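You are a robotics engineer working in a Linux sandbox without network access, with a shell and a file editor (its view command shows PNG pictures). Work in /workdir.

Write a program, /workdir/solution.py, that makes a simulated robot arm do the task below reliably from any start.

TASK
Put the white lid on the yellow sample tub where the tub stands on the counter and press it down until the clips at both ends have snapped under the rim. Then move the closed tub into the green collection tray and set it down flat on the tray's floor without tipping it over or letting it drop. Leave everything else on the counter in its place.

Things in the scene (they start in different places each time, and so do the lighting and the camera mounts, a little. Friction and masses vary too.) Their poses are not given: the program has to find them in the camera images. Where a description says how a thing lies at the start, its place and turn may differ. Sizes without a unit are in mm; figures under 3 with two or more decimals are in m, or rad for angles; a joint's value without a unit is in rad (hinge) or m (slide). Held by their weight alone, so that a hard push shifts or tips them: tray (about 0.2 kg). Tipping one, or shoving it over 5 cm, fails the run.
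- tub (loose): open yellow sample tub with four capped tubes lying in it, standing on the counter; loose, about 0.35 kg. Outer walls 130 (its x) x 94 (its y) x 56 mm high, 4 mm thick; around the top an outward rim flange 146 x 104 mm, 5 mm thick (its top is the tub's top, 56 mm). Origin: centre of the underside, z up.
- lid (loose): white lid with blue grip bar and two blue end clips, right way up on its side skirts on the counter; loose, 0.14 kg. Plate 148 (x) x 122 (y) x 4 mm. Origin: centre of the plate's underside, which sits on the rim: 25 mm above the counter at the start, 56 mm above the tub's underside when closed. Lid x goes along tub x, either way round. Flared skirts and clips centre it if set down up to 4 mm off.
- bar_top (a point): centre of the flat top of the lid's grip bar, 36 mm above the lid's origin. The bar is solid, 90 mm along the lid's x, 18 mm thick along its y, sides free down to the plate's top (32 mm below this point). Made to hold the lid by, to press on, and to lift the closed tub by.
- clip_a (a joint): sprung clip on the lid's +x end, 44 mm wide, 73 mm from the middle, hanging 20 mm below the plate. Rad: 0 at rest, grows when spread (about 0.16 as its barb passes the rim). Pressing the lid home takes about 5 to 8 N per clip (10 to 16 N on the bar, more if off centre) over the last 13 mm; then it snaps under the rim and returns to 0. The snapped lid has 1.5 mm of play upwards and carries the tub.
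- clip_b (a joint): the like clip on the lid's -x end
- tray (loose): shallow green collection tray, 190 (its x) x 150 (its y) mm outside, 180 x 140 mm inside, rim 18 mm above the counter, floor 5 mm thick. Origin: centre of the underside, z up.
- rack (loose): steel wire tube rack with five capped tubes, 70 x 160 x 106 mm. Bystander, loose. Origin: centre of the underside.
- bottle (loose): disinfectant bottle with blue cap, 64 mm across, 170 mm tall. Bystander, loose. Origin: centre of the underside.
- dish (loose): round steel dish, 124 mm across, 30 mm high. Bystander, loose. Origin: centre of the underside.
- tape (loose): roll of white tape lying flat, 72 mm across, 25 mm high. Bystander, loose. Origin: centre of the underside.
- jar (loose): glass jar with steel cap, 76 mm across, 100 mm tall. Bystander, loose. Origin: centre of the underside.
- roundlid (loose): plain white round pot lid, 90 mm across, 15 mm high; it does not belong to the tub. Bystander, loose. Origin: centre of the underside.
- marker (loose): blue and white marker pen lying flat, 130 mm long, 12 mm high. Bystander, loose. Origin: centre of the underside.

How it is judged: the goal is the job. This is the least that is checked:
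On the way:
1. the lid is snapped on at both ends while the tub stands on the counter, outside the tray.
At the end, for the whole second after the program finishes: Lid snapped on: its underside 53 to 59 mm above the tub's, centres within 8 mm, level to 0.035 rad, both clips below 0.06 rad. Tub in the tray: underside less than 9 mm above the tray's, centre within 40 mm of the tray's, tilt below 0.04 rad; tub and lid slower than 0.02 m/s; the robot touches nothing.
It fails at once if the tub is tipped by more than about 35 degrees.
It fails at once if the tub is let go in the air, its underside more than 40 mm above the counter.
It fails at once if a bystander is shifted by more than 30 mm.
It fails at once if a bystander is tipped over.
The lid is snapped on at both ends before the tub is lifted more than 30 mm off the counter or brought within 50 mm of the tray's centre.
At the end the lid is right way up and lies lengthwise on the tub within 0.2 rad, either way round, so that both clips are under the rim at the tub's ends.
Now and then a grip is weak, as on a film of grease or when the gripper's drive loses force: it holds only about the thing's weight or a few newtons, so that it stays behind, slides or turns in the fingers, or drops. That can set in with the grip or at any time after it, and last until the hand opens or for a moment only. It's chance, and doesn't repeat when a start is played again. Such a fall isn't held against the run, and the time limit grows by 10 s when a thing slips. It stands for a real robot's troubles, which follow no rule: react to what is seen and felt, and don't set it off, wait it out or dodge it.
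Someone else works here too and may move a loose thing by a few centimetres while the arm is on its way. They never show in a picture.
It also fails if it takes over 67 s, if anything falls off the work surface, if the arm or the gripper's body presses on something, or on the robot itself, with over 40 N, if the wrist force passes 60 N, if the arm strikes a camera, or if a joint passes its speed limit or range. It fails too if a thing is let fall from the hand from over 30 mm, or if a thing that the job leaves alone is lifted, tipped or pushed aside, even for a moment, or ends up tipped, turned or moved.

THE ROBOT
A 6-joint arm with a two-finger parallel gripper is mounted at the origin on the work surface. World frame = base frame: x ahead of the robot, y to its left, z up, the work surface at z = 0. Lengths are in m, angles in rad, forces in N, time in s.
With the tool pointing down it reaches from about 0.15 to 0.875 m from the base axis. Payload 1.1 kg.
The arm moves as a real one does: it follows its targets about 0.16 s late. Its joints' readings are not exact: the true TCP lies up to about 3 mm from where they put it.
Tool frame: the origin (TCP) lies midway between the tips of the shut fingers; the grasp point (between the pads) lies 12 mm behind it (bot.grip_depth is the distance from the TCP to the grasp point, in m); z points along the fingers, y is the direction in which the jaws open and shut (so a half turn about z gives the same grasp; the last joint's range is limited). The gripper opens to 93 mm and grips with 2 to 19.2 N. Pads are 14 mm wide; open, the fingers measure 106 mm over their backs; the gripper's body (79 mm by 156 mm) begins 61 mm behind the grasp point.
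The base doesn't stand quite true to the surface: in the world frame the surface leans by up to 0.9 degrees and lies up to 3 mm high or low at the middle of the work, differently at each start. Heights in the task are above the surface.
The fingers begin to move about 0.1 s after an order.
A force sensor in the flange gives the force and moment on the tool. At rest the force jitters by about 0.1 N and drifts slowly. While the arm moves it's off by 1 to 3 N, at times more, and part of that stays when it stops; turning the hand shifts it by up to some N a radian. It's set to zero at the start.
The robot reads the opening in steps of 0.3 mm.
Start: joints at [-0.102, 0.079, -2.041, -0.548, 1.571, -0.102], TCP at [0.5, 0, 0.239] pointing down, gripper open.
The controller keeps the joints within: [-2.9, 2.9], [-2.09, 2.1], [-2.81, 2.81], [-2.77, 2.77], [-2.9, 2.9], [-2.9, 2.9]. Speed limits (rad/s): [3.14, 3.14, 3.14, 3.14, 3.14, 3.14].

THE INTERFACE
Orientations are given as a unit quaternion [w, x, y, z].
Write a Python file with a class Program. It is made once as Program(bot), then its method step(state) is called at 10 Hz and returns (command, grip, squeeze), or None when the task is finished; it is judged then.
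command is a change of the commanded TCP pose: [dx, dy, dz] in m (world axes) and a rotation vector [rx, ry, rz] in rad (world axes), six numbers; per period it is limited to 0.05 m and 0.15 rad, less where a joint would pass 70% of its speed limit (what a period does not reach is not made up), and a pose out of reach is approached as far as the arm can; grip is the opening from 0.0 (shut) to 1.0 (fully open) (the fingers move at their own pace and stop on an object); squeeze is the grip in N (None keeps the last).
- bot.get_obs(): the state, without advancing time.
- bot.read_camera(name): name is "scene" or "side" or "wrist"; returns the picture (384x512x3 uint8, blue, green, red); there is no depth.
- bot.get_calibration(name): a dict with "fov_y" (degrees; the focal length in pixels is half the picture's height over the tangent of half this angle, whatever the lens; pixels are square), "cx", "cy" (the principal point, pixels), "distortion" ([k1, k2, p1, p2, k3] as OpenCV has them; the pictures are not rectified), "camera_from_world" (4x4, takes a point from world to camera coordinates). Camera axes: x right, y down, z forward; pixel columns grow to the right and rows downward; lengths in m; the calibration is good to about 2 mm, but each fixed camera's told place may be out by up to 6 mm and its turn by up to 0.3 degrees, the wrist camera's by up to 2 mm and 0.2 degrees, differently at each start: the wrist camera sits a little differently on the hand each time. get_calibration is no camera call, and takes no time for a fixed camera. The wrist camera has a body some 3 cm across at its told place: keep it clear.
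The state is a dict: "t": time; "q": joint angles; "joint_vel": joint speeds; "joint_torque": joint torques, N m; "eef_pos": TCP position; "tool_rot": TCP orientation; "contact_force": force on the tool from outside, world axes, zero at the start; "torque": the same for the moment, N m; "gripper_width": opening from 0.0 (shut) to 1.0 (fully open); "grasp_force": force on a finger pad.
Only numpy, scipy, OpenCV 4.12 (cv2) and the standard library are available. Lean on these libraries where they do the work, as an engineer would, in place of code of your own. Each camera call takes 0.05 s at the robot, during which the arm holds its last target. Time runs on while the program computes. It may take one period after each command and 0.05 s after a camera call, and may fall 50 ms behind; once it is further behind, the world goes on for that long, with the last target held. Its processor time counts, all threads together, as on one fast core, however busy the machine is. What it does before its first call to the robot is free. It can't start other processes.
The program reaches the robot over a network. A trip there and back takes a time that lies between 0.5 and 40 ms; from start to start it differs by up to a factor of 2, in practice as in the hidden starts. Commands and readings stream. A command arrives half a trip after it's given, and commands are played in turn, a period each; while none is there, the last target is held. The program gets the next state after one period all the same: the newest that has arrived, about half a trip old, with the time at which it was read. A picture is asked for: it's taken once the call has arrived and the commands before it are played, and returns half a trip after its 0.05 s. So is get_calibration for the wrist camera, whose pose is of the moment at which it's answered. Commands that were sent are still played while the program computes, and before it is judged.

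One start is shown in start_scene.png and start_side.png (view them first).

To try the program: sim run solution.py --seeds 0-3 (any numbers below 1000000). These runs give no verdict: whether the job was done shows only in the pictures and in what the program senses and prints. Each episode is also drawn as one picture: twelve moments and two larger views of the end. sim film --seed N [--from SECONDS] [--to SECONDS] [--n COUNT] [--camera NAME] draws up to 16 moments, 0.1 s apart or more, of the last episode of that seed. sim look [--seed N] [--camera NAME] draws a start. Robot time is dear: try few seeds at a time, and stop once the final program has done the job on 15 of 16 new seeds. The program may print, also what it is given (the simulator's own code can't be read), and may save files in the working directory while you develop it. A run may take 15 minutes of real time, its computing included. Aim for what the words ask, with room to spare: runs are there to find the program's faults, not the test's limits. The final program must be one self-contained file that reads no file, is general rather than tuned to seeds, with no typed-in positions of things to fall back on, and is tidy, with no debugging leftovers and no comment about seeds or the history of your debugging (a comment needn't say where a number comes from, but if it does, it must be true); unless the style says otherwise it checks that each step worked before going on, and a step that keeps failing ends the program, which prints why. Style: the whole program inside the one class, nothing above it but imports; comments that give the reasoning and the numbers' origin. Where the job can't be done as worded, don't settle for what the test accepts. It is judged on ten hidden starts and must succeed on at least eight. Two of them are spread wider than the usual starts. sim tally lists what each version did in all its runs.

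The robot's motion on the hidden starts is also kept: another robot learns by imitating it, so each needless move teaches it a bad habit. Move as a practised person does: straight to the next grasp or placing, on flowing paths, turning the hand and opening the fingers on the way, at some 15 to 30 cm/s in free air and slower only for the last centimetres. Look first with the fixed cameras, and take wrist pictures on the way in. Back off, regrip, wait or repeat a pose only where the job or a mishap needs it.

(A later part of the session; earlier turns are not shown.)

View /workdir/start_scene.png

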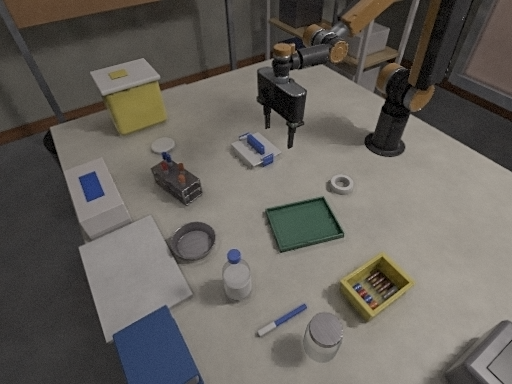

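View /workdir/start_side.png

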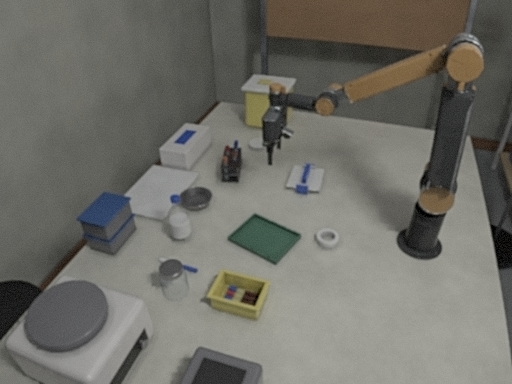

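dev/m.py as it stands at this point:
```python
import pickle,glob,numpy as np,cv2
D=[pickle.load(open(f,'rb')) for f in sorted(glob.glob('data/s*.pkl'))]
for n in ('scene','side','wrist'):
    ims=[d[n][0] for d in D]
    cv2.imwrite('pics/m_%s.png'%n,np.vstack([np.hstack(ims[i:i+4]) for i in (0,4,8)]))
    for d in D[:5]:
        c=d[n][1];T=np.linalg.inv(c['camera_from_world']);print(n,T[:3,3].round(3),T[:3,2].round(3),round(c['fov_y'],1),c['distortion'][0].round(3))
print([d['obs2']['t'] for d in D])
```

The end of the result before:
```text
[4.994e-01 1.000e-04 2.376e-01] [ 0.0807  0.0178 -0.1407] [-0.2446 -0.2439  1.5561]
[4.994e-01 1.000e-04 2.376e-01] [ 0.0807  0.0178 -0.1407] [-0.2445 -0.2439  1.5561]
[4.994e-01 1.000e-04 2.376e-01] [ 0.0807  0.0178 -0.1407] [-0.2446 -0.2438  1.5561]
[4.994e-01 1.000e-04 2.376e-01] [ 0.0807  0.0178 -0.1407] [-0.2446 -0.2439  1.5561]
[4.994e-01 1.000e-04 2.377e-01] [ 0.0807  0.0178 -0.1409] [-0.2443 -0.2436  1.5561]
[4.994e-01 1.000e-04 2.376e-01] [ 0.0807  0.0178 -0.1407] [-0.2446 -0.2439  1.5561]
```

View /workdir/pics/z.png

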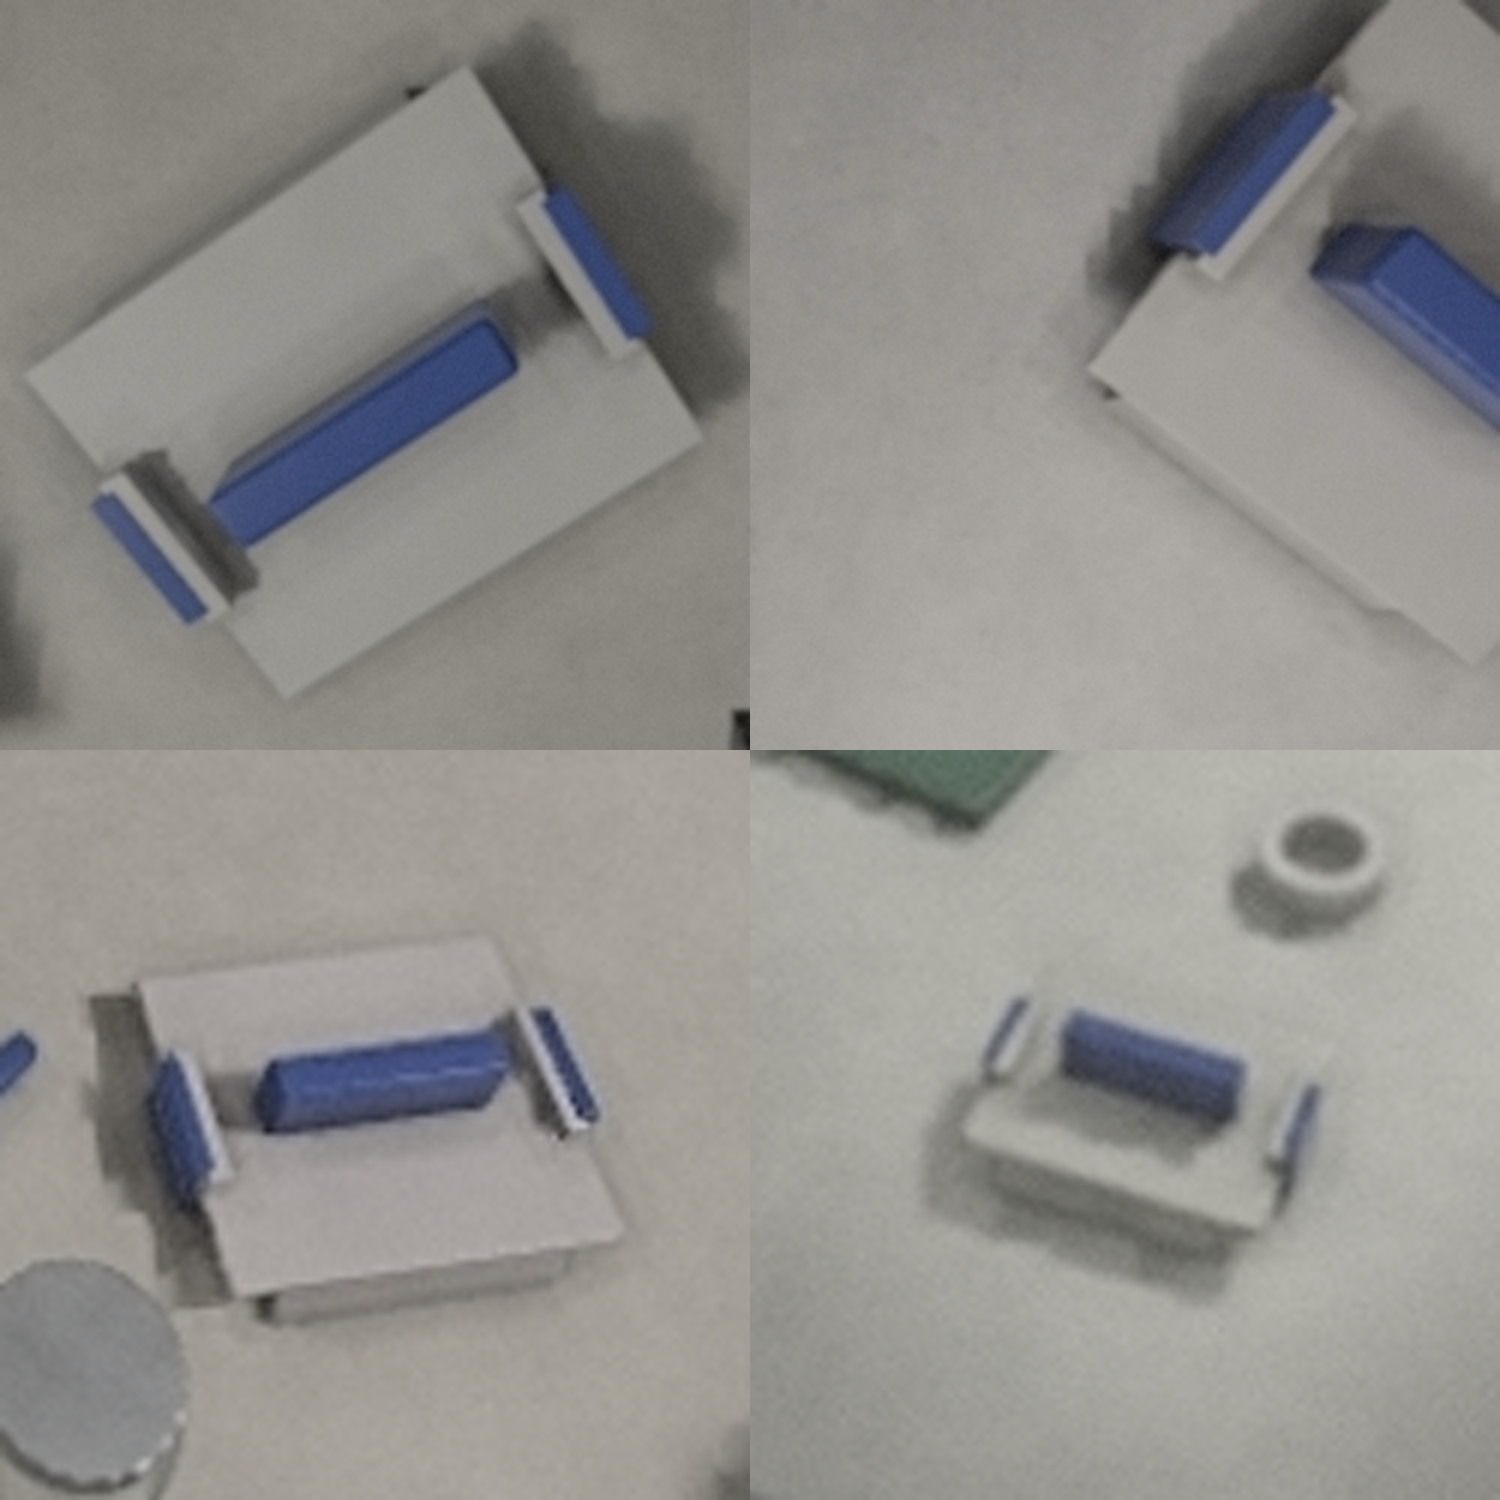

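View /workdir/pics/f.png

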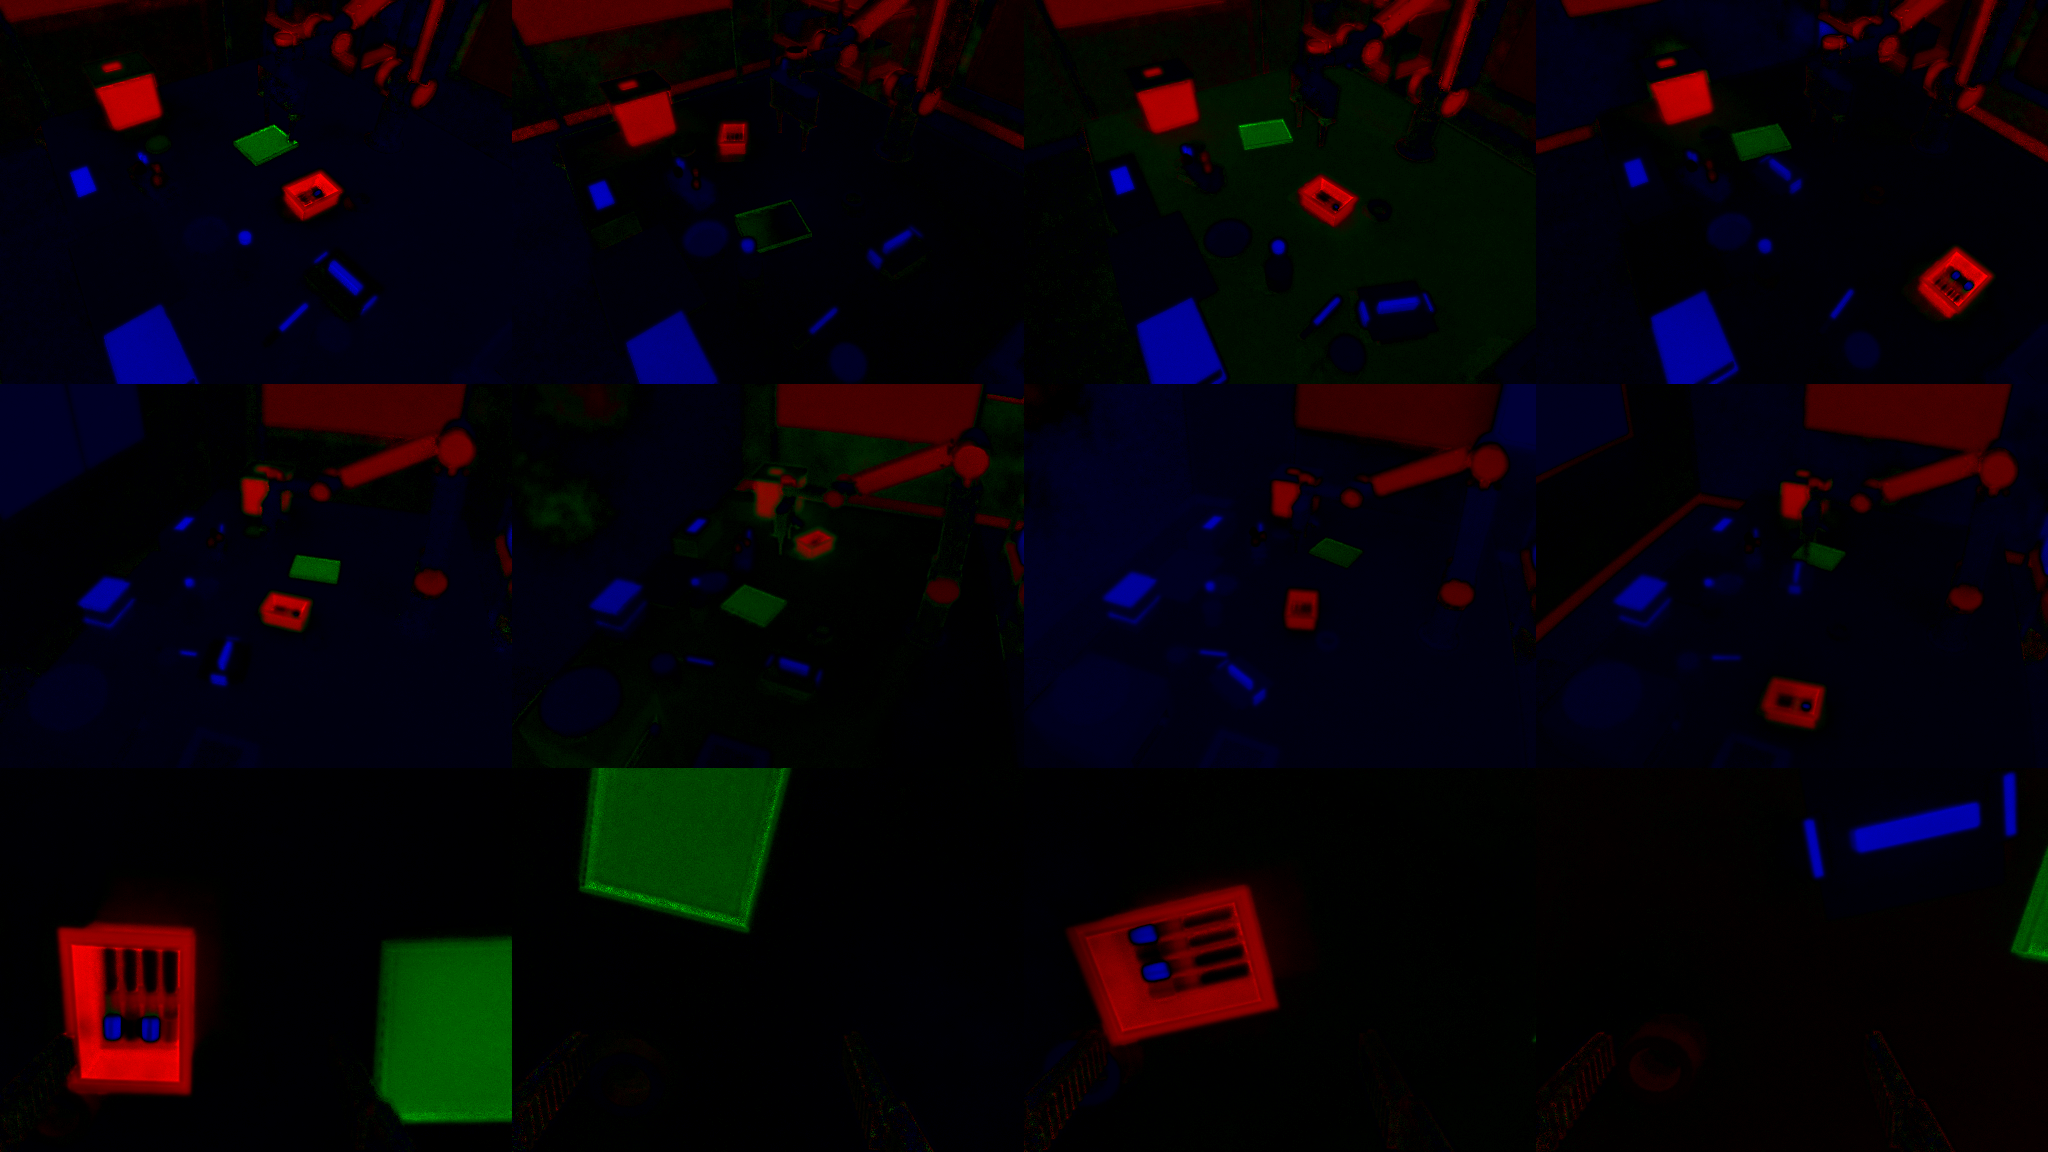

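```bash
cd /workdir; cat > dev/vis.py <<'E'
import cv2, numpy as np
from types import SimpleNamespace as NS
from scipy.optimize import least_squares
from scipy.spatial.transform import Rotation
from scipy.special import expit
class V:
    CLIP=[.076,.0025,.026]
    SHAPES={
     'tub':('yellow',[((0,0,.0535),(.073,.052,.0025),1.),((0,0,.028),(.065,.047,.028),.85)]),
     'tray':('green',[((0,0,.009),(.095,.075,.009),1.)]),
     'lid':('blue',[((0,0,.035),(.045,.009,.001),1.),((0,0,.020),(.045,.009,.016),.65),
                    ((.076,0,.026),(.0025,.022,.001),1.),((-.076,0,.026),(.0025,.022,.001),1.)]),
     'bottle':('blue',[((0,0,.160),(.014,.014,.010),1.)])}
    @staticmethod
    def matrix(p):
        T=np.eye(4);T[:3,:3]=Rotation.from_euler('xyz',p[3:]).as_matrix();T[:3,3]=p[:3];return T
    def view(s,im,cal):
        f=im.shape[0]/2/np.tan(np.radians(cal['fov_y'])/2)
        K=np.array([[f,0,cal['cx']],[0,f,cal['cy']],[0,0,1]])
        im=cv2.undistort(im,K,cal['distortion']).astype(np.float32)
        sm=im[::8,::8].reshape(-1,3); lo=sm.min(1)
        b,g,r=cv2.split(im/np.median(sm[lo>=np.percentile(lo,65)],0))
        col={'blue':b-np.maximum(r,g),'yellow':np.minimum(r,g)-b,'green':2.5*(g-np.maximum(r,(r+b)/2))}
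        return NS(K=K,T=np.linalg.inv(cal['camera_from_world']),col=col,hide=[],im=im)
    @staticmethod
    def gap(box,T,eye,rays):
        o=(eye-T[:3,3])@T[:3,:3]-box[0]; d=T[:3,:3].T@rays; h=box[1]
        j,k=[1,2,0],[2,0,1]; dj,dk=d[j],d[k]; o=o[:,None];h=np.array(h)[:,None]
        return ((abs(o[j]*dk-o[k]*dj)-h[j]*abs(dk)-h[k]*abs(dj))/np.sqrt(dj*dj+dk*dk+1e-12)).max(0)
    def parts(s,name,T,eye):
        P=list(s.SHAPES[name][1])
        if name=='lid':
            e=(eye-T[:3,3])@T[:3,:3]
            if abs(e[0])-.078>.25*e[2]: P.append(((np.sign(e[0])*.076,0,.004),(.0025,.022,.022),.65))
        return P
    def patch(s,name,v,pose,blur,margin):
        T=s.matrix(pose);eye=v.T[:3,3];P=s.parts(name,T,eye)
        sg=np.array(np.meshgrid(*[(-1,1)]*3)).reshape(3,-1).T
        c=np.vstack([np.add(b[0],sg*b[1]) for b in P])@T[:3,:3].T+T[:3,3]
        c=(c-eye)@v.T[:3,:3]
        if c[:,2].min()<.02: return None
        px=v.K[0,0]/c[:,2].mean(); uv=(c@v.K.T)[:,:2]/c[:,2:]
        lo=np.maximum(uv.min(0)-margin*px,6).astype(int);hi=np.minimum(uv.max(0)+margin*px,(506,378)).astype(int)
        if (hi-lo).min()<6: return None
        m=v.col[s.SHAPES[name][0]][lo[1]:hi[1],lo[0]:hi[0]]
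        on=m[m>.06]; level=max(np.percentile(on,75) if on.size>10 else 0,.12)
        m=np.clip(m/level,0,1)
        sig=blur*px; m=cv2.GaussianBlur(m,(0,0),sig); st=max(1,int(round(1.3*np.hypot(sig,1.5))))
        u,w=np.meshgrid(np.arange(lo[0],hi[0],st),np.arange(lo[1],hi[1],st))
        rays=v.T[:3,:3]@np.linalg.inv(v.K)@np.stack([u.ravel(),w.ravel(),np.ones(u.size)])
        m=m[::st,::st].ravel(); soft=np.hypot(sig,1.8)/px
        keep=np.ones(m.size,bool)
        for box,Th in v.hide: keep&=s.gap(box,Th,eye,rays)>soft
        return NS(eye=eye,rays=rays[:,keep],seen=m[keep],parts=P,soft=soft,w=st*np.sqrt(.14*soft*px))
    def gaps(s,p,T): return np.array([s.gap(b,T,p.eye,p.rays) for b in p.parts])
    def draw(s,p,T):
        return (expit(-1.7*s.gaps(p,T)/p.soft)*np.array([b[2] for b in p.parts])[:,None]).max(0)
    def match(s,p,T):
        if p is None: return 0.
        g=s.gaps(p,T).min(0); i=g<0; o=(g>.006)&(g<.022)
        return p.seen[i].mean()-p.seen[o].mean() if i.any() and o.any() else 0.
    def fit(s,name,views,pose,sd,blurs,prior=None):
        pose=np.array(pose,float);prior=pose.copy() if prior is None else prior;sd=np.array(sd,float);free=sd>0
        for blur in blurs:
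            ps=[p for p in (s.patch(name,v,pose,blur,3*blur+.008) for v in views) if p is not None]
            for p in ps:
                k=abs(s.gaps(p,s.matrix(pose))).min(0)<3.5*p.soft; p.rays,p.seen=p.rays[:,k],p.seen[k]
            def res(x):
                q=prior.copy();q[free]+=x*sd[free];T=s.matrix(q)
                return np.concatenate([x]+[p.w*(s.draw(p,T)-p.seen) for p in ps])
            r=least_squares(res,(pose-prior)[free]/sd[free],method='lm',max_nfev=8*(free.sum()+1),ftol=3e-3)
            pose=prior.copy();pose[free]+=r.x*sd[free]
        err=np.zeros(6);err[free]=np.sqrt(np.diag(np.linalg.inv(r.jac.T@r.jac)))*sd[free]
        return pose,err,[s.match(s.patch(name,v,pose,.002,.022),s.matrix(pose)) for v in views]
    def search(s,name,views,z):
        colour,P=s.SHAPES[name];h=z+np.mean([b[0][2] for b in P]);c=[]
        area={'tub':(.003,.03),'tray':(.003,.045),'lid':(.0008,.008),'bottle':(.0003,.0025)}[name]
        for v in views:
            n,_,st,cen=cv2.connectedComponentsWithStats((v.col[colour]>.09).astype(np.uint8))
            for a,uv in zip(st[1:,4],cen[1:]):
                d=v.T[:3,:3]@np.linalg.solve(v.K,[*uv,1]);t=(h-v.T[2,3])/d[2];p=v.T[:3,3]+t*d
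                if t>0 and p[0]>0 and .15<np.hypot(*p[:2])<.9 and area[0]<a*(t/v.K[0,0])**2<area[1]:
                    pose=np.array([p[0],p[1],z,0,0,0]);ps=[s.patch(name,u,pose,.004,.07) for u in views]
                    sc=[(sum(s.match(q,s.matrix(pose+[0,0,0,0,0,y])) for q in ps),y) for y in np.arange(8)*np.pi/8]
                    b,pose[5]=max(sc);c.append((b,pose))
        c.sort(key=lambda a:-a[0]);out=[]
        for b,pose in c:
            if len(out)<2 and b>.5*c[0][0] and all(np.hypot(*(pose-o[0])[:2])>.03 for o in out):
                out.append(s.fit(name,views,pose,[.03,.03,.005,0,0,.5],(.008,.002)))
        return sorted(out,key=lambda o:-sum(o[2]))
def overlay(s,name,v,pose,im,k=1):
    T=s.matrix(pose);sg=np.array(np.meshgrid(*[(-1,1)]*3)).reshape(3,-1).T
    for b in s.parts(name,T,v.T[:3,3]):
        c=(np.add(b[0],sg*b[1])@T[:3,:3].T+T[:3,3]-v.T[:3,3])@v.T[:3,:3];uv=((c@v.K.T)[:,:2]/c[:,2:]+.5)*k-.5
        cv2.polylines(im,[cv2.convexHull((uv*16).astype(np.int32))],True,(0,0,255),1,cv2.LINE_AA,4)
E
cat > dev/t1.py <<'E'
import sys;sys.path.insert(0,'dev')
from vis import *
import pickle,glob,time
cv2.setNumThreads(1);np.set_printoptions(precision=3,suppress=True,linewidth=170)
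D=[pickle.load(open(f,'rb')) for f in sorted(glob.glob('data/s*.pkl'))];s=V();ims=[];ws=[]
for i,d in enumerate(D):
    t=time.process_time();vs=[s.view(*d[n]) for n in('scene','side')];w=s.view(*d['wrist']);print(i,'view',time.process_time()-t)
    im=vs[0].im.astype(np.uint8);wi=w.im.astype(np.uint8)
    for n,z in(('lid',.025),('tub',0),('tray',0),('bottle',0)):
        t=time.process_time();o=s.search(n,vs,z);print('  ',n,'%.3f'%(time.process_time()-t),[(a[0][[0,1,2,5]],np.array(a[2])) for a in o])
        if o:
            overlay(s,n,vs[0],o[0][0],im)
            if n!='bottle':
              t=time.process_time();p,e,m=s.fit(n,[w],o[0][0],[.03,.03,.005,0,0,.3],(.008,.003,.001))
              if m[0]>.2: print('      wrist %.3f'%(time.process_time()-t),(p-o[0][0])*1e3,e*1e3,m);overlay(s,n,w,p,wi)
    ims.append(im);ws.append(wi)
cv2.imwrite('pics/o.png',np.vstack([np.hstack(ims[i:i+4]) for i in (0,4,8)]))
cv2.imwrite('pics/ow.png',np.vstack([np.hstack(ws[i:i+4]) for i in (0,4,8)]))
E
python3 dev/t1.py
```

View /workdir/pics/ow.png

```text
0 view 0.023352250000000074
   lid 0.103 [(array([0.482, 0.016, 0.027, 2.152]), array([0.651, 0.673], dtype=float32)), (array([0.472, 0.042, 0.033, 2.108]), array([0.479, 0.634], dtype=float32))]
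      wrist 0.021 [  2.607  -1.257 -14.142   0.      0.     12.585] [0.442 0.29  1.233 0.    0.    7.586] [np.float32(0.7313428)]
   tub 0.023 [(array([0.389, 0.241, 0.007, 1.757]), array([0.605, 0.682], dtype=float32))]
      wrist 0.011 [  13.95    10.457  -11.755    0.       0.    -119.548] [ 1.913  1.72   3.069  0.     0.    16.798] [np.float32(0.6912353)]
   tray 0.013 [(array([ 0.385, -0.432, -0.004,  2.658]), array([0.756, 0.741], dtype=float32))]
   bottle 0.023 [(array([0.743, 0.193, 0.002, 1.837]), array([0.612, 0.605], dtype=float32))]
1 view 0.015632305999999874
   lid 0.098 [(array([0.648, 0.107, 0.027, 1.9  ]), array([0.636, 0.685], dtype=float32)), (array([0.639, 0.137, 0.031, 1.92 ]), array([0.407, 0.547], dtype=float32))]
      wrist 0.017 [ -0.135 -19.701   0.369   0.      0.     46.28 ] [  9.897   7.065   4.969   0.      0.    152.691] [np.float32(0.79886717)]
   tub 0.020 [(array([ 0.424, -0.383, -0.001,  0.376]), array([0.742, 0.767], dtype=float32))]
   tray 0.014 [(array([0.554, 0.356, 0.003, 2.784]), array([0.839, 0.769], dtype=float32))]
   bottle 0.032 [(array([0.778, 0.216, 0.005, 2.782]), array([0.649, 0.534], dtype=float32)), (array([ 0.785, -0.209, -0.001,  2.013]), array([ 0.619, -0.047], dtype=float32))]
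2 view 0.01281831500000008
   lid 0.108 [(array([0.544, 0.065, 0.024, 0.191]), array([0.707, 0.64 ], dtype=float32)), (array([0.724, 0.364, 0.02 , 2.853]), array([0.397, 0.248], dtype=float32))]
      wrist 0.018 [ -2.464   2.82  -17.581   0.      0.     -4.56 ] [0.416 0.466 1.55  0.    0.    8.285] [np.float32(0.7151269)]
   tub 0.022 [(array([ 0.445,  0.26 , -0.001,  0.377]), array([0.673, 0.714], dtype=float32))]
      wrist 0.009 [ 1.252  1.197  0.189  0.     0.    -1.503] [ 2.937  2.792  4.822  0.     0.    36.346] [np.float32(0.7741226)]
   tray 0.014 [(array([ 0.389, -0.331, -0.005,  0.361]), array([0.793, 0.757], dtype=float32))]
      wrist 0.008 [-2.048  5.536  0.088  0.     0.    12.556] [1.88  2.534 4.693 0.    0.    7.027] [np.float32(0.8593048)]
   bottle 0.028 [(array([0.772, 0.228, 0.003, 2.09 ]), array([0.63 , 0.579], dtype=float32)), (array([ 0.744, -0.176, -0.   ,  1.857]), array([-0.002,  0.636], dtype=float32))]
3 view 0.01323306599999996
   lid 0.057 [(array([0.536, 0.337, 0.017, 1.675]), array([0.709, 0.695], dtype=float32))]
   tub 0.018 [(array([ 0.421,  0.081, -0.002, -0.039]), array([0.706, 0.749], dtype=float32))]
      wrist 0.016 [-0.245  3.991 -0.188  0.     0.    -2.427] [0.568 0.42  1.027 0.    0.    5.257] [np.float32(0.58808124)]
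   tray 0.013 [(array([ 0.382, -0.224, -0.006,  0.049]), array([0.781, 0.766], dtype=float32))]
      wrist 0.014 [ -9.117  -1.924 -13.057   0.      0.     12.752] [0.804 0.612 1.411 0.    0.    5.903] [np.float32(0.84738815)]
   bottle 0.035 [(array([ 0.712,  0.182, -0.004,  2.282]), array([0.621, 0.683], dtype=float32)), (array([ 0.491,  0.431, -0.004,  1.834]), array([0.001, 0.607], dtype=float32))]
4 view 0.012084084999999911
   lid 0.062 [(array([ 0.58 , -0.067,  0.023,  1.224]), array([0.677, 0.631], dtype=float32))]
      wrist 0.017 [  2.955  -1.994 -14.365   0.      0.     -1.312] [0.238 0.331 1.203 0.    0.    6.773] [np.float32(0.82190335)]
   tub 0.024 [(array([ 0.449, -0.327,  0.004,  0.191]), array([0.725, 0.744], dtype=float32))]
   tray 0.016 [(array([ 0.523,  0.367, -0.   ,  0.316]), array([0.814, 0.732], dtype=float32))]
   bottle 0.030 [(array([ 0.759,  0.211, -0.   ,  2.042]), array([0.576, 0.578], dtype=float32)), (array([ 0.532,  0.077, -0.   ,  2.49 ]), array([0.013, 0.618], dtype=float32))]
5 view 0.01179030499999989
   lid 0.102 [(array([0.522, 0.115, 0.027, 2.89 ]), array([0.673, 0.644], dtype=float32)), (array([0.695, 0.343, 0.015, 2.831]), array([0.386, 0.297], dtype=float32))]
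      wrist 0.019 [  0.929   3.077 -15.773   0.      0.    -15.028] [0.288 0.53  1.159 0.    0.    7.215] [np.float32(0.6827694)]
   tub 0.020 [(array([0.447, 0.435, 0.009, 0.357]), array([0.629, 0.657], dtype=float32))]
   tray 0.014 [(array([ 0.486, -0.396, -0.001,  2.906]), array([0.79 , 0.747], dtype=float32))]
   bottle 0.040 [(array([0.773, 0.238, 0.006, 1.342]), array([0.644, 0.539], dtype=float32)), (array([ 0.755, -0.19 , -0.004,  1.863]), array([-0.08 ,  0.591], dtype=float32))]
6 view 0.012596224999999794
   lid 0.101 [(array([ 0.562, -0.328,  0.021,  2.206]), array([0.685, 0.646], dtype=float32)), (array([ 0.546, -0.293,  0.026,  2.167]), array([0.41 , 0.577], dtype=float32))]
   tub 0.022 [(array([0.399, 0.453, 0.005, 0.206]), array([0.609, 0.698], dtype=float32))]
   tray 0.015 [(array([ 0.433,  0.046, -0.004,  2.883]), array([0.838, 0.818], dtype=float32))]
      wrist 0.015 [ 0.105  8.098 -7.342  0.     0.    -9.993] [0.39  0.292 0.825 0.    0.    3.771] [np.float32(0.8719182)]
   bottle 0.021 [(array([0.755, 0.196, 0.   , 2.731]), array([0.667, 0.66 ], dtype=float32))]
7 view 0.012115544000000256
   lid 0.061 [(array([ 0.533, -0.217,  0.022,  0.937]), array([0.647, 0.606], dtype=float32))]
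      wrist 0.021 [-3.501  2.696 -1.422  0.     0.    18.911] [ 0.5    1.633  3.892  0.     0.    12.313] [np.float32(0.6530921)]
   tub 0.020 [(array([0.414, 0.284, 0.003, 2.49 ]), array([0.609, 0.642], dtype=float32))]
      wrist 0.012 [-3.088  4.65   0.144  0.     0.    24.935] [ 16.607   6.452   4.965   0.      0.    226.492] [np.float32(0.20576322)]
   tray 0.013 [(array([ 0.532,  0.086, -0.002,  0.365]), array([0.795, 0.809], dtype=float32))]
      wrist 0.015 [ -1.264   7.779  -1.161   0.      0.    -22.828] [0.369 0.326 0.857 0.    0.    4.353] [np.float32(0.9134906)]
   bottle 0.036 [(array([0.775, 0.197, 0.   , 2.154]), array([0.585, 0.607], dtype=float32)), (array([ 0.485, -0.054,  0.   ,  2.517]), array([-0.   ,  0.619], dtype=float32))]
8 view 0.01086971400000003
   lid 0.062 [(array([ 0.373,  0.302,  0.023, -0.07 ]), array([0.661, 0.557], dtype=float32))]
   tub 0.019 [(array([ 0.474, -0.398, -0.   ,  0.931]), array([0.689, 0.682], dtype=float32))]
   tray 0.031 [(array([ 0.594,  0.032, -0.009,  2.895]), array([0.597, 0.75 ], dtype=float32)), (array([ 0.594,  0.032, -0.009,  2.898]), array([0.597, 0.748], dtype=float32))]
      wrist 0.013 [-0.382 13.489  1.701  0.     0.    -7.763] [0.446 0.374 1.25  0.    0.    5.312] [np.float32(0.8966265)]
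   bottle 0.031 [(array([ 0.743,  0.16 , -0.003,  2.641]), array([0.552, 0.522], dtype=float32)), (array([ 0.35 ,  0.39 , -0.001,  1.851]), array([-0.   ,  0.449], dtype=float32))]
9 view 0.010761884999999971
   lid 0.074 [(array([0.53 , 0.419, 0.02 , 2.719]), array([0.636, 0.639], dtype=float32))]
   tub 0.019 [(array([0.461, 0.072, 0.001, 1.815]), array([0.663, 0.656], dtype=float32))]
      wrist 0.015 [ 2.829 -9.745 -1.155  0.     0.    -7.929] [0.407 0.342 0.924 0.    0.    4.801] [np.float32(0.58921003)]
   tray 0.015 [(array([ 0.438, -0.363, -0.003,  2.869]), array([0.782, 0.752], dtype=float32))]
      wrist 0.009 [ 3.42  -4.102  0.053  0.     0.    23.978] [ 17.736  13.502   4.975   0.      0.    190.703] [np.float32(0.2954832)]
   bottle 0.033 [(array([ 0.717,  0.216, -0.002,  2.523]), array([0.611, 0.538], dtype=float32)), (array([ 0.713, -0.175, -0.002,  1.909]), array([-0.001,  0.597], dtype=float32))]
10 view 0.01142025499999999
   lid 0.113 [(array([ 0.573, -0.107,  0.022,  1.771]), array([0.67, 0.7 ], dtype=float32)), (array([ 0.573, -0.107,  0.023,  1.767]), array([0.667, 0.663], dtype=float32))]
      wrist 0.018 [ -0.65   -5.468 -16.777   0.      0.      9.728] [0.248 0.392 1.114 0.    0.    6.668] [np.float32(0.7731312)]
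   tub 0.019 [(array([0.394, 0.439, 0.003, 0.109]), array([0.621, 0.667], dtype=float32))]
   tray 0.015 [(array([ 0.542, -0.32 , -0.008, -0.184]), array([0.786, 0.685], dtype=float32))]
      wrist 0.007 [-0.72   2.521  0.373  0.     0.    14.77 ] [ 2.138  2.809  4.966  0.     0.    17.914] [np.float32(0.81489575)]
   bottle 0.023 [(array([ 0.771,  0.191, -0.003,  2.505]), array([0.619, 0.646], dtype=float32))]
11 view 0.010607703999999885
   lid 0.088 [(array([0.51 , 0.284, 0.024, 1.379]), array([0.691, 0.681], dtype=float32)), (array([0.666, 0.367, 0.02 , 2.826]), array([0.381, 0.246], dtype=float32))]
      wrist 0.014 [ 1.76  -7.421 -0.417  0.     0.    -3.766] [ 5.608  3.226  4.928  0.     0.    73.888] [np.float32(0.4665568)]
   tub 0.018 [(array([ 0.337, -0.396,  0.   ,  2.355]), array([0.646, 0.716], dtype=float32))]
   tray 0.013 [(array([ 0.588,  0.015, -0.001,  0.02 ]), array([0.789, 0.726], dtype=float32))]
      wrist 0.012 [ -1.637   3.569  -8.72    0.      0.    -16.116] [0.452 0.316 1.195 0.    0.    5.28 ] [np.float32(0.8898201)]
   bottle 0.034 [(array([0.764, 0.184, 0.002, 1.457]), array([0.638, 0.527], dtype=float32)), (array([ 0.469,  0.379, -0.   ,  2.761]), array([0.   , 0.573], dtype=float32))]
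```

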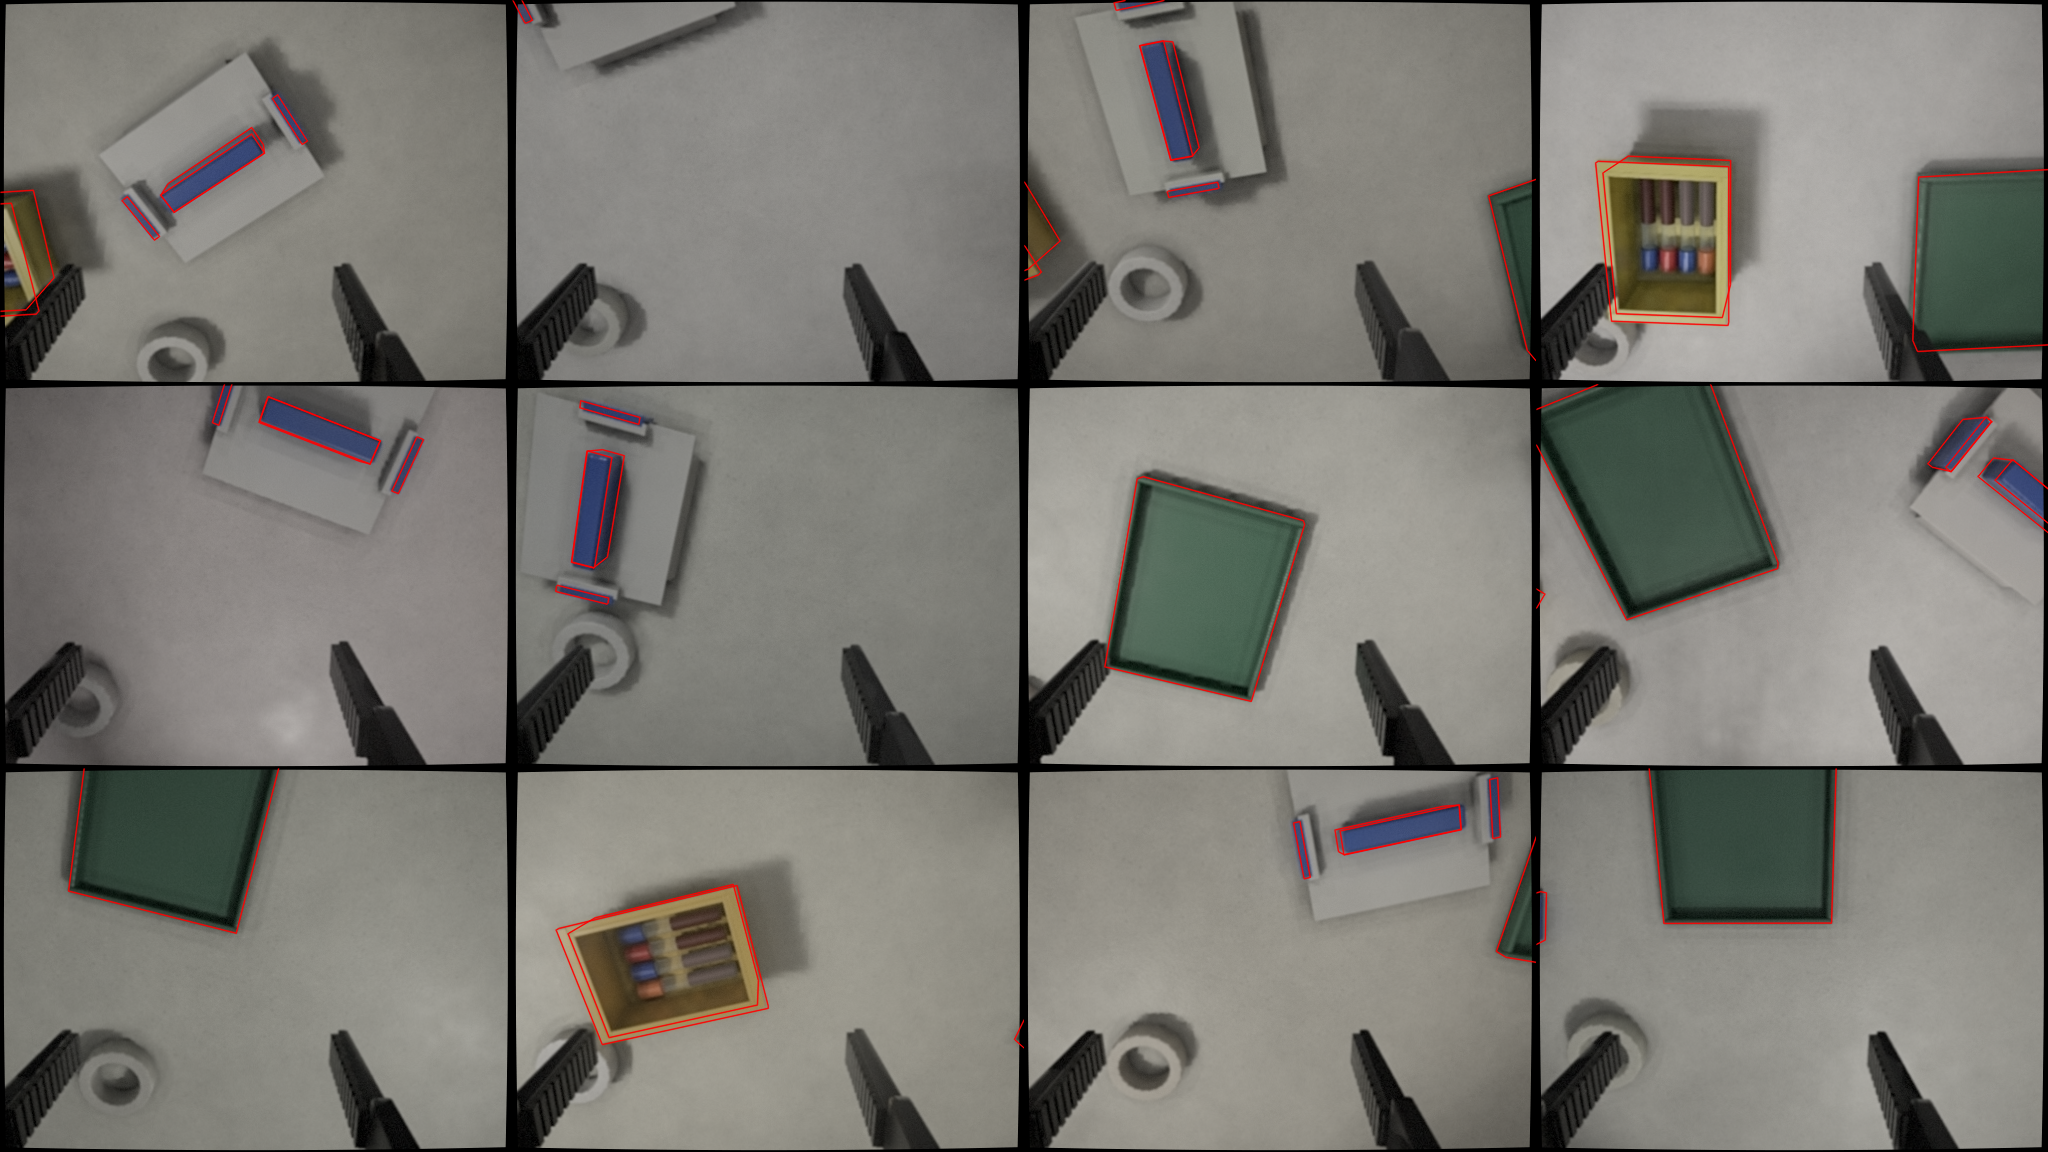

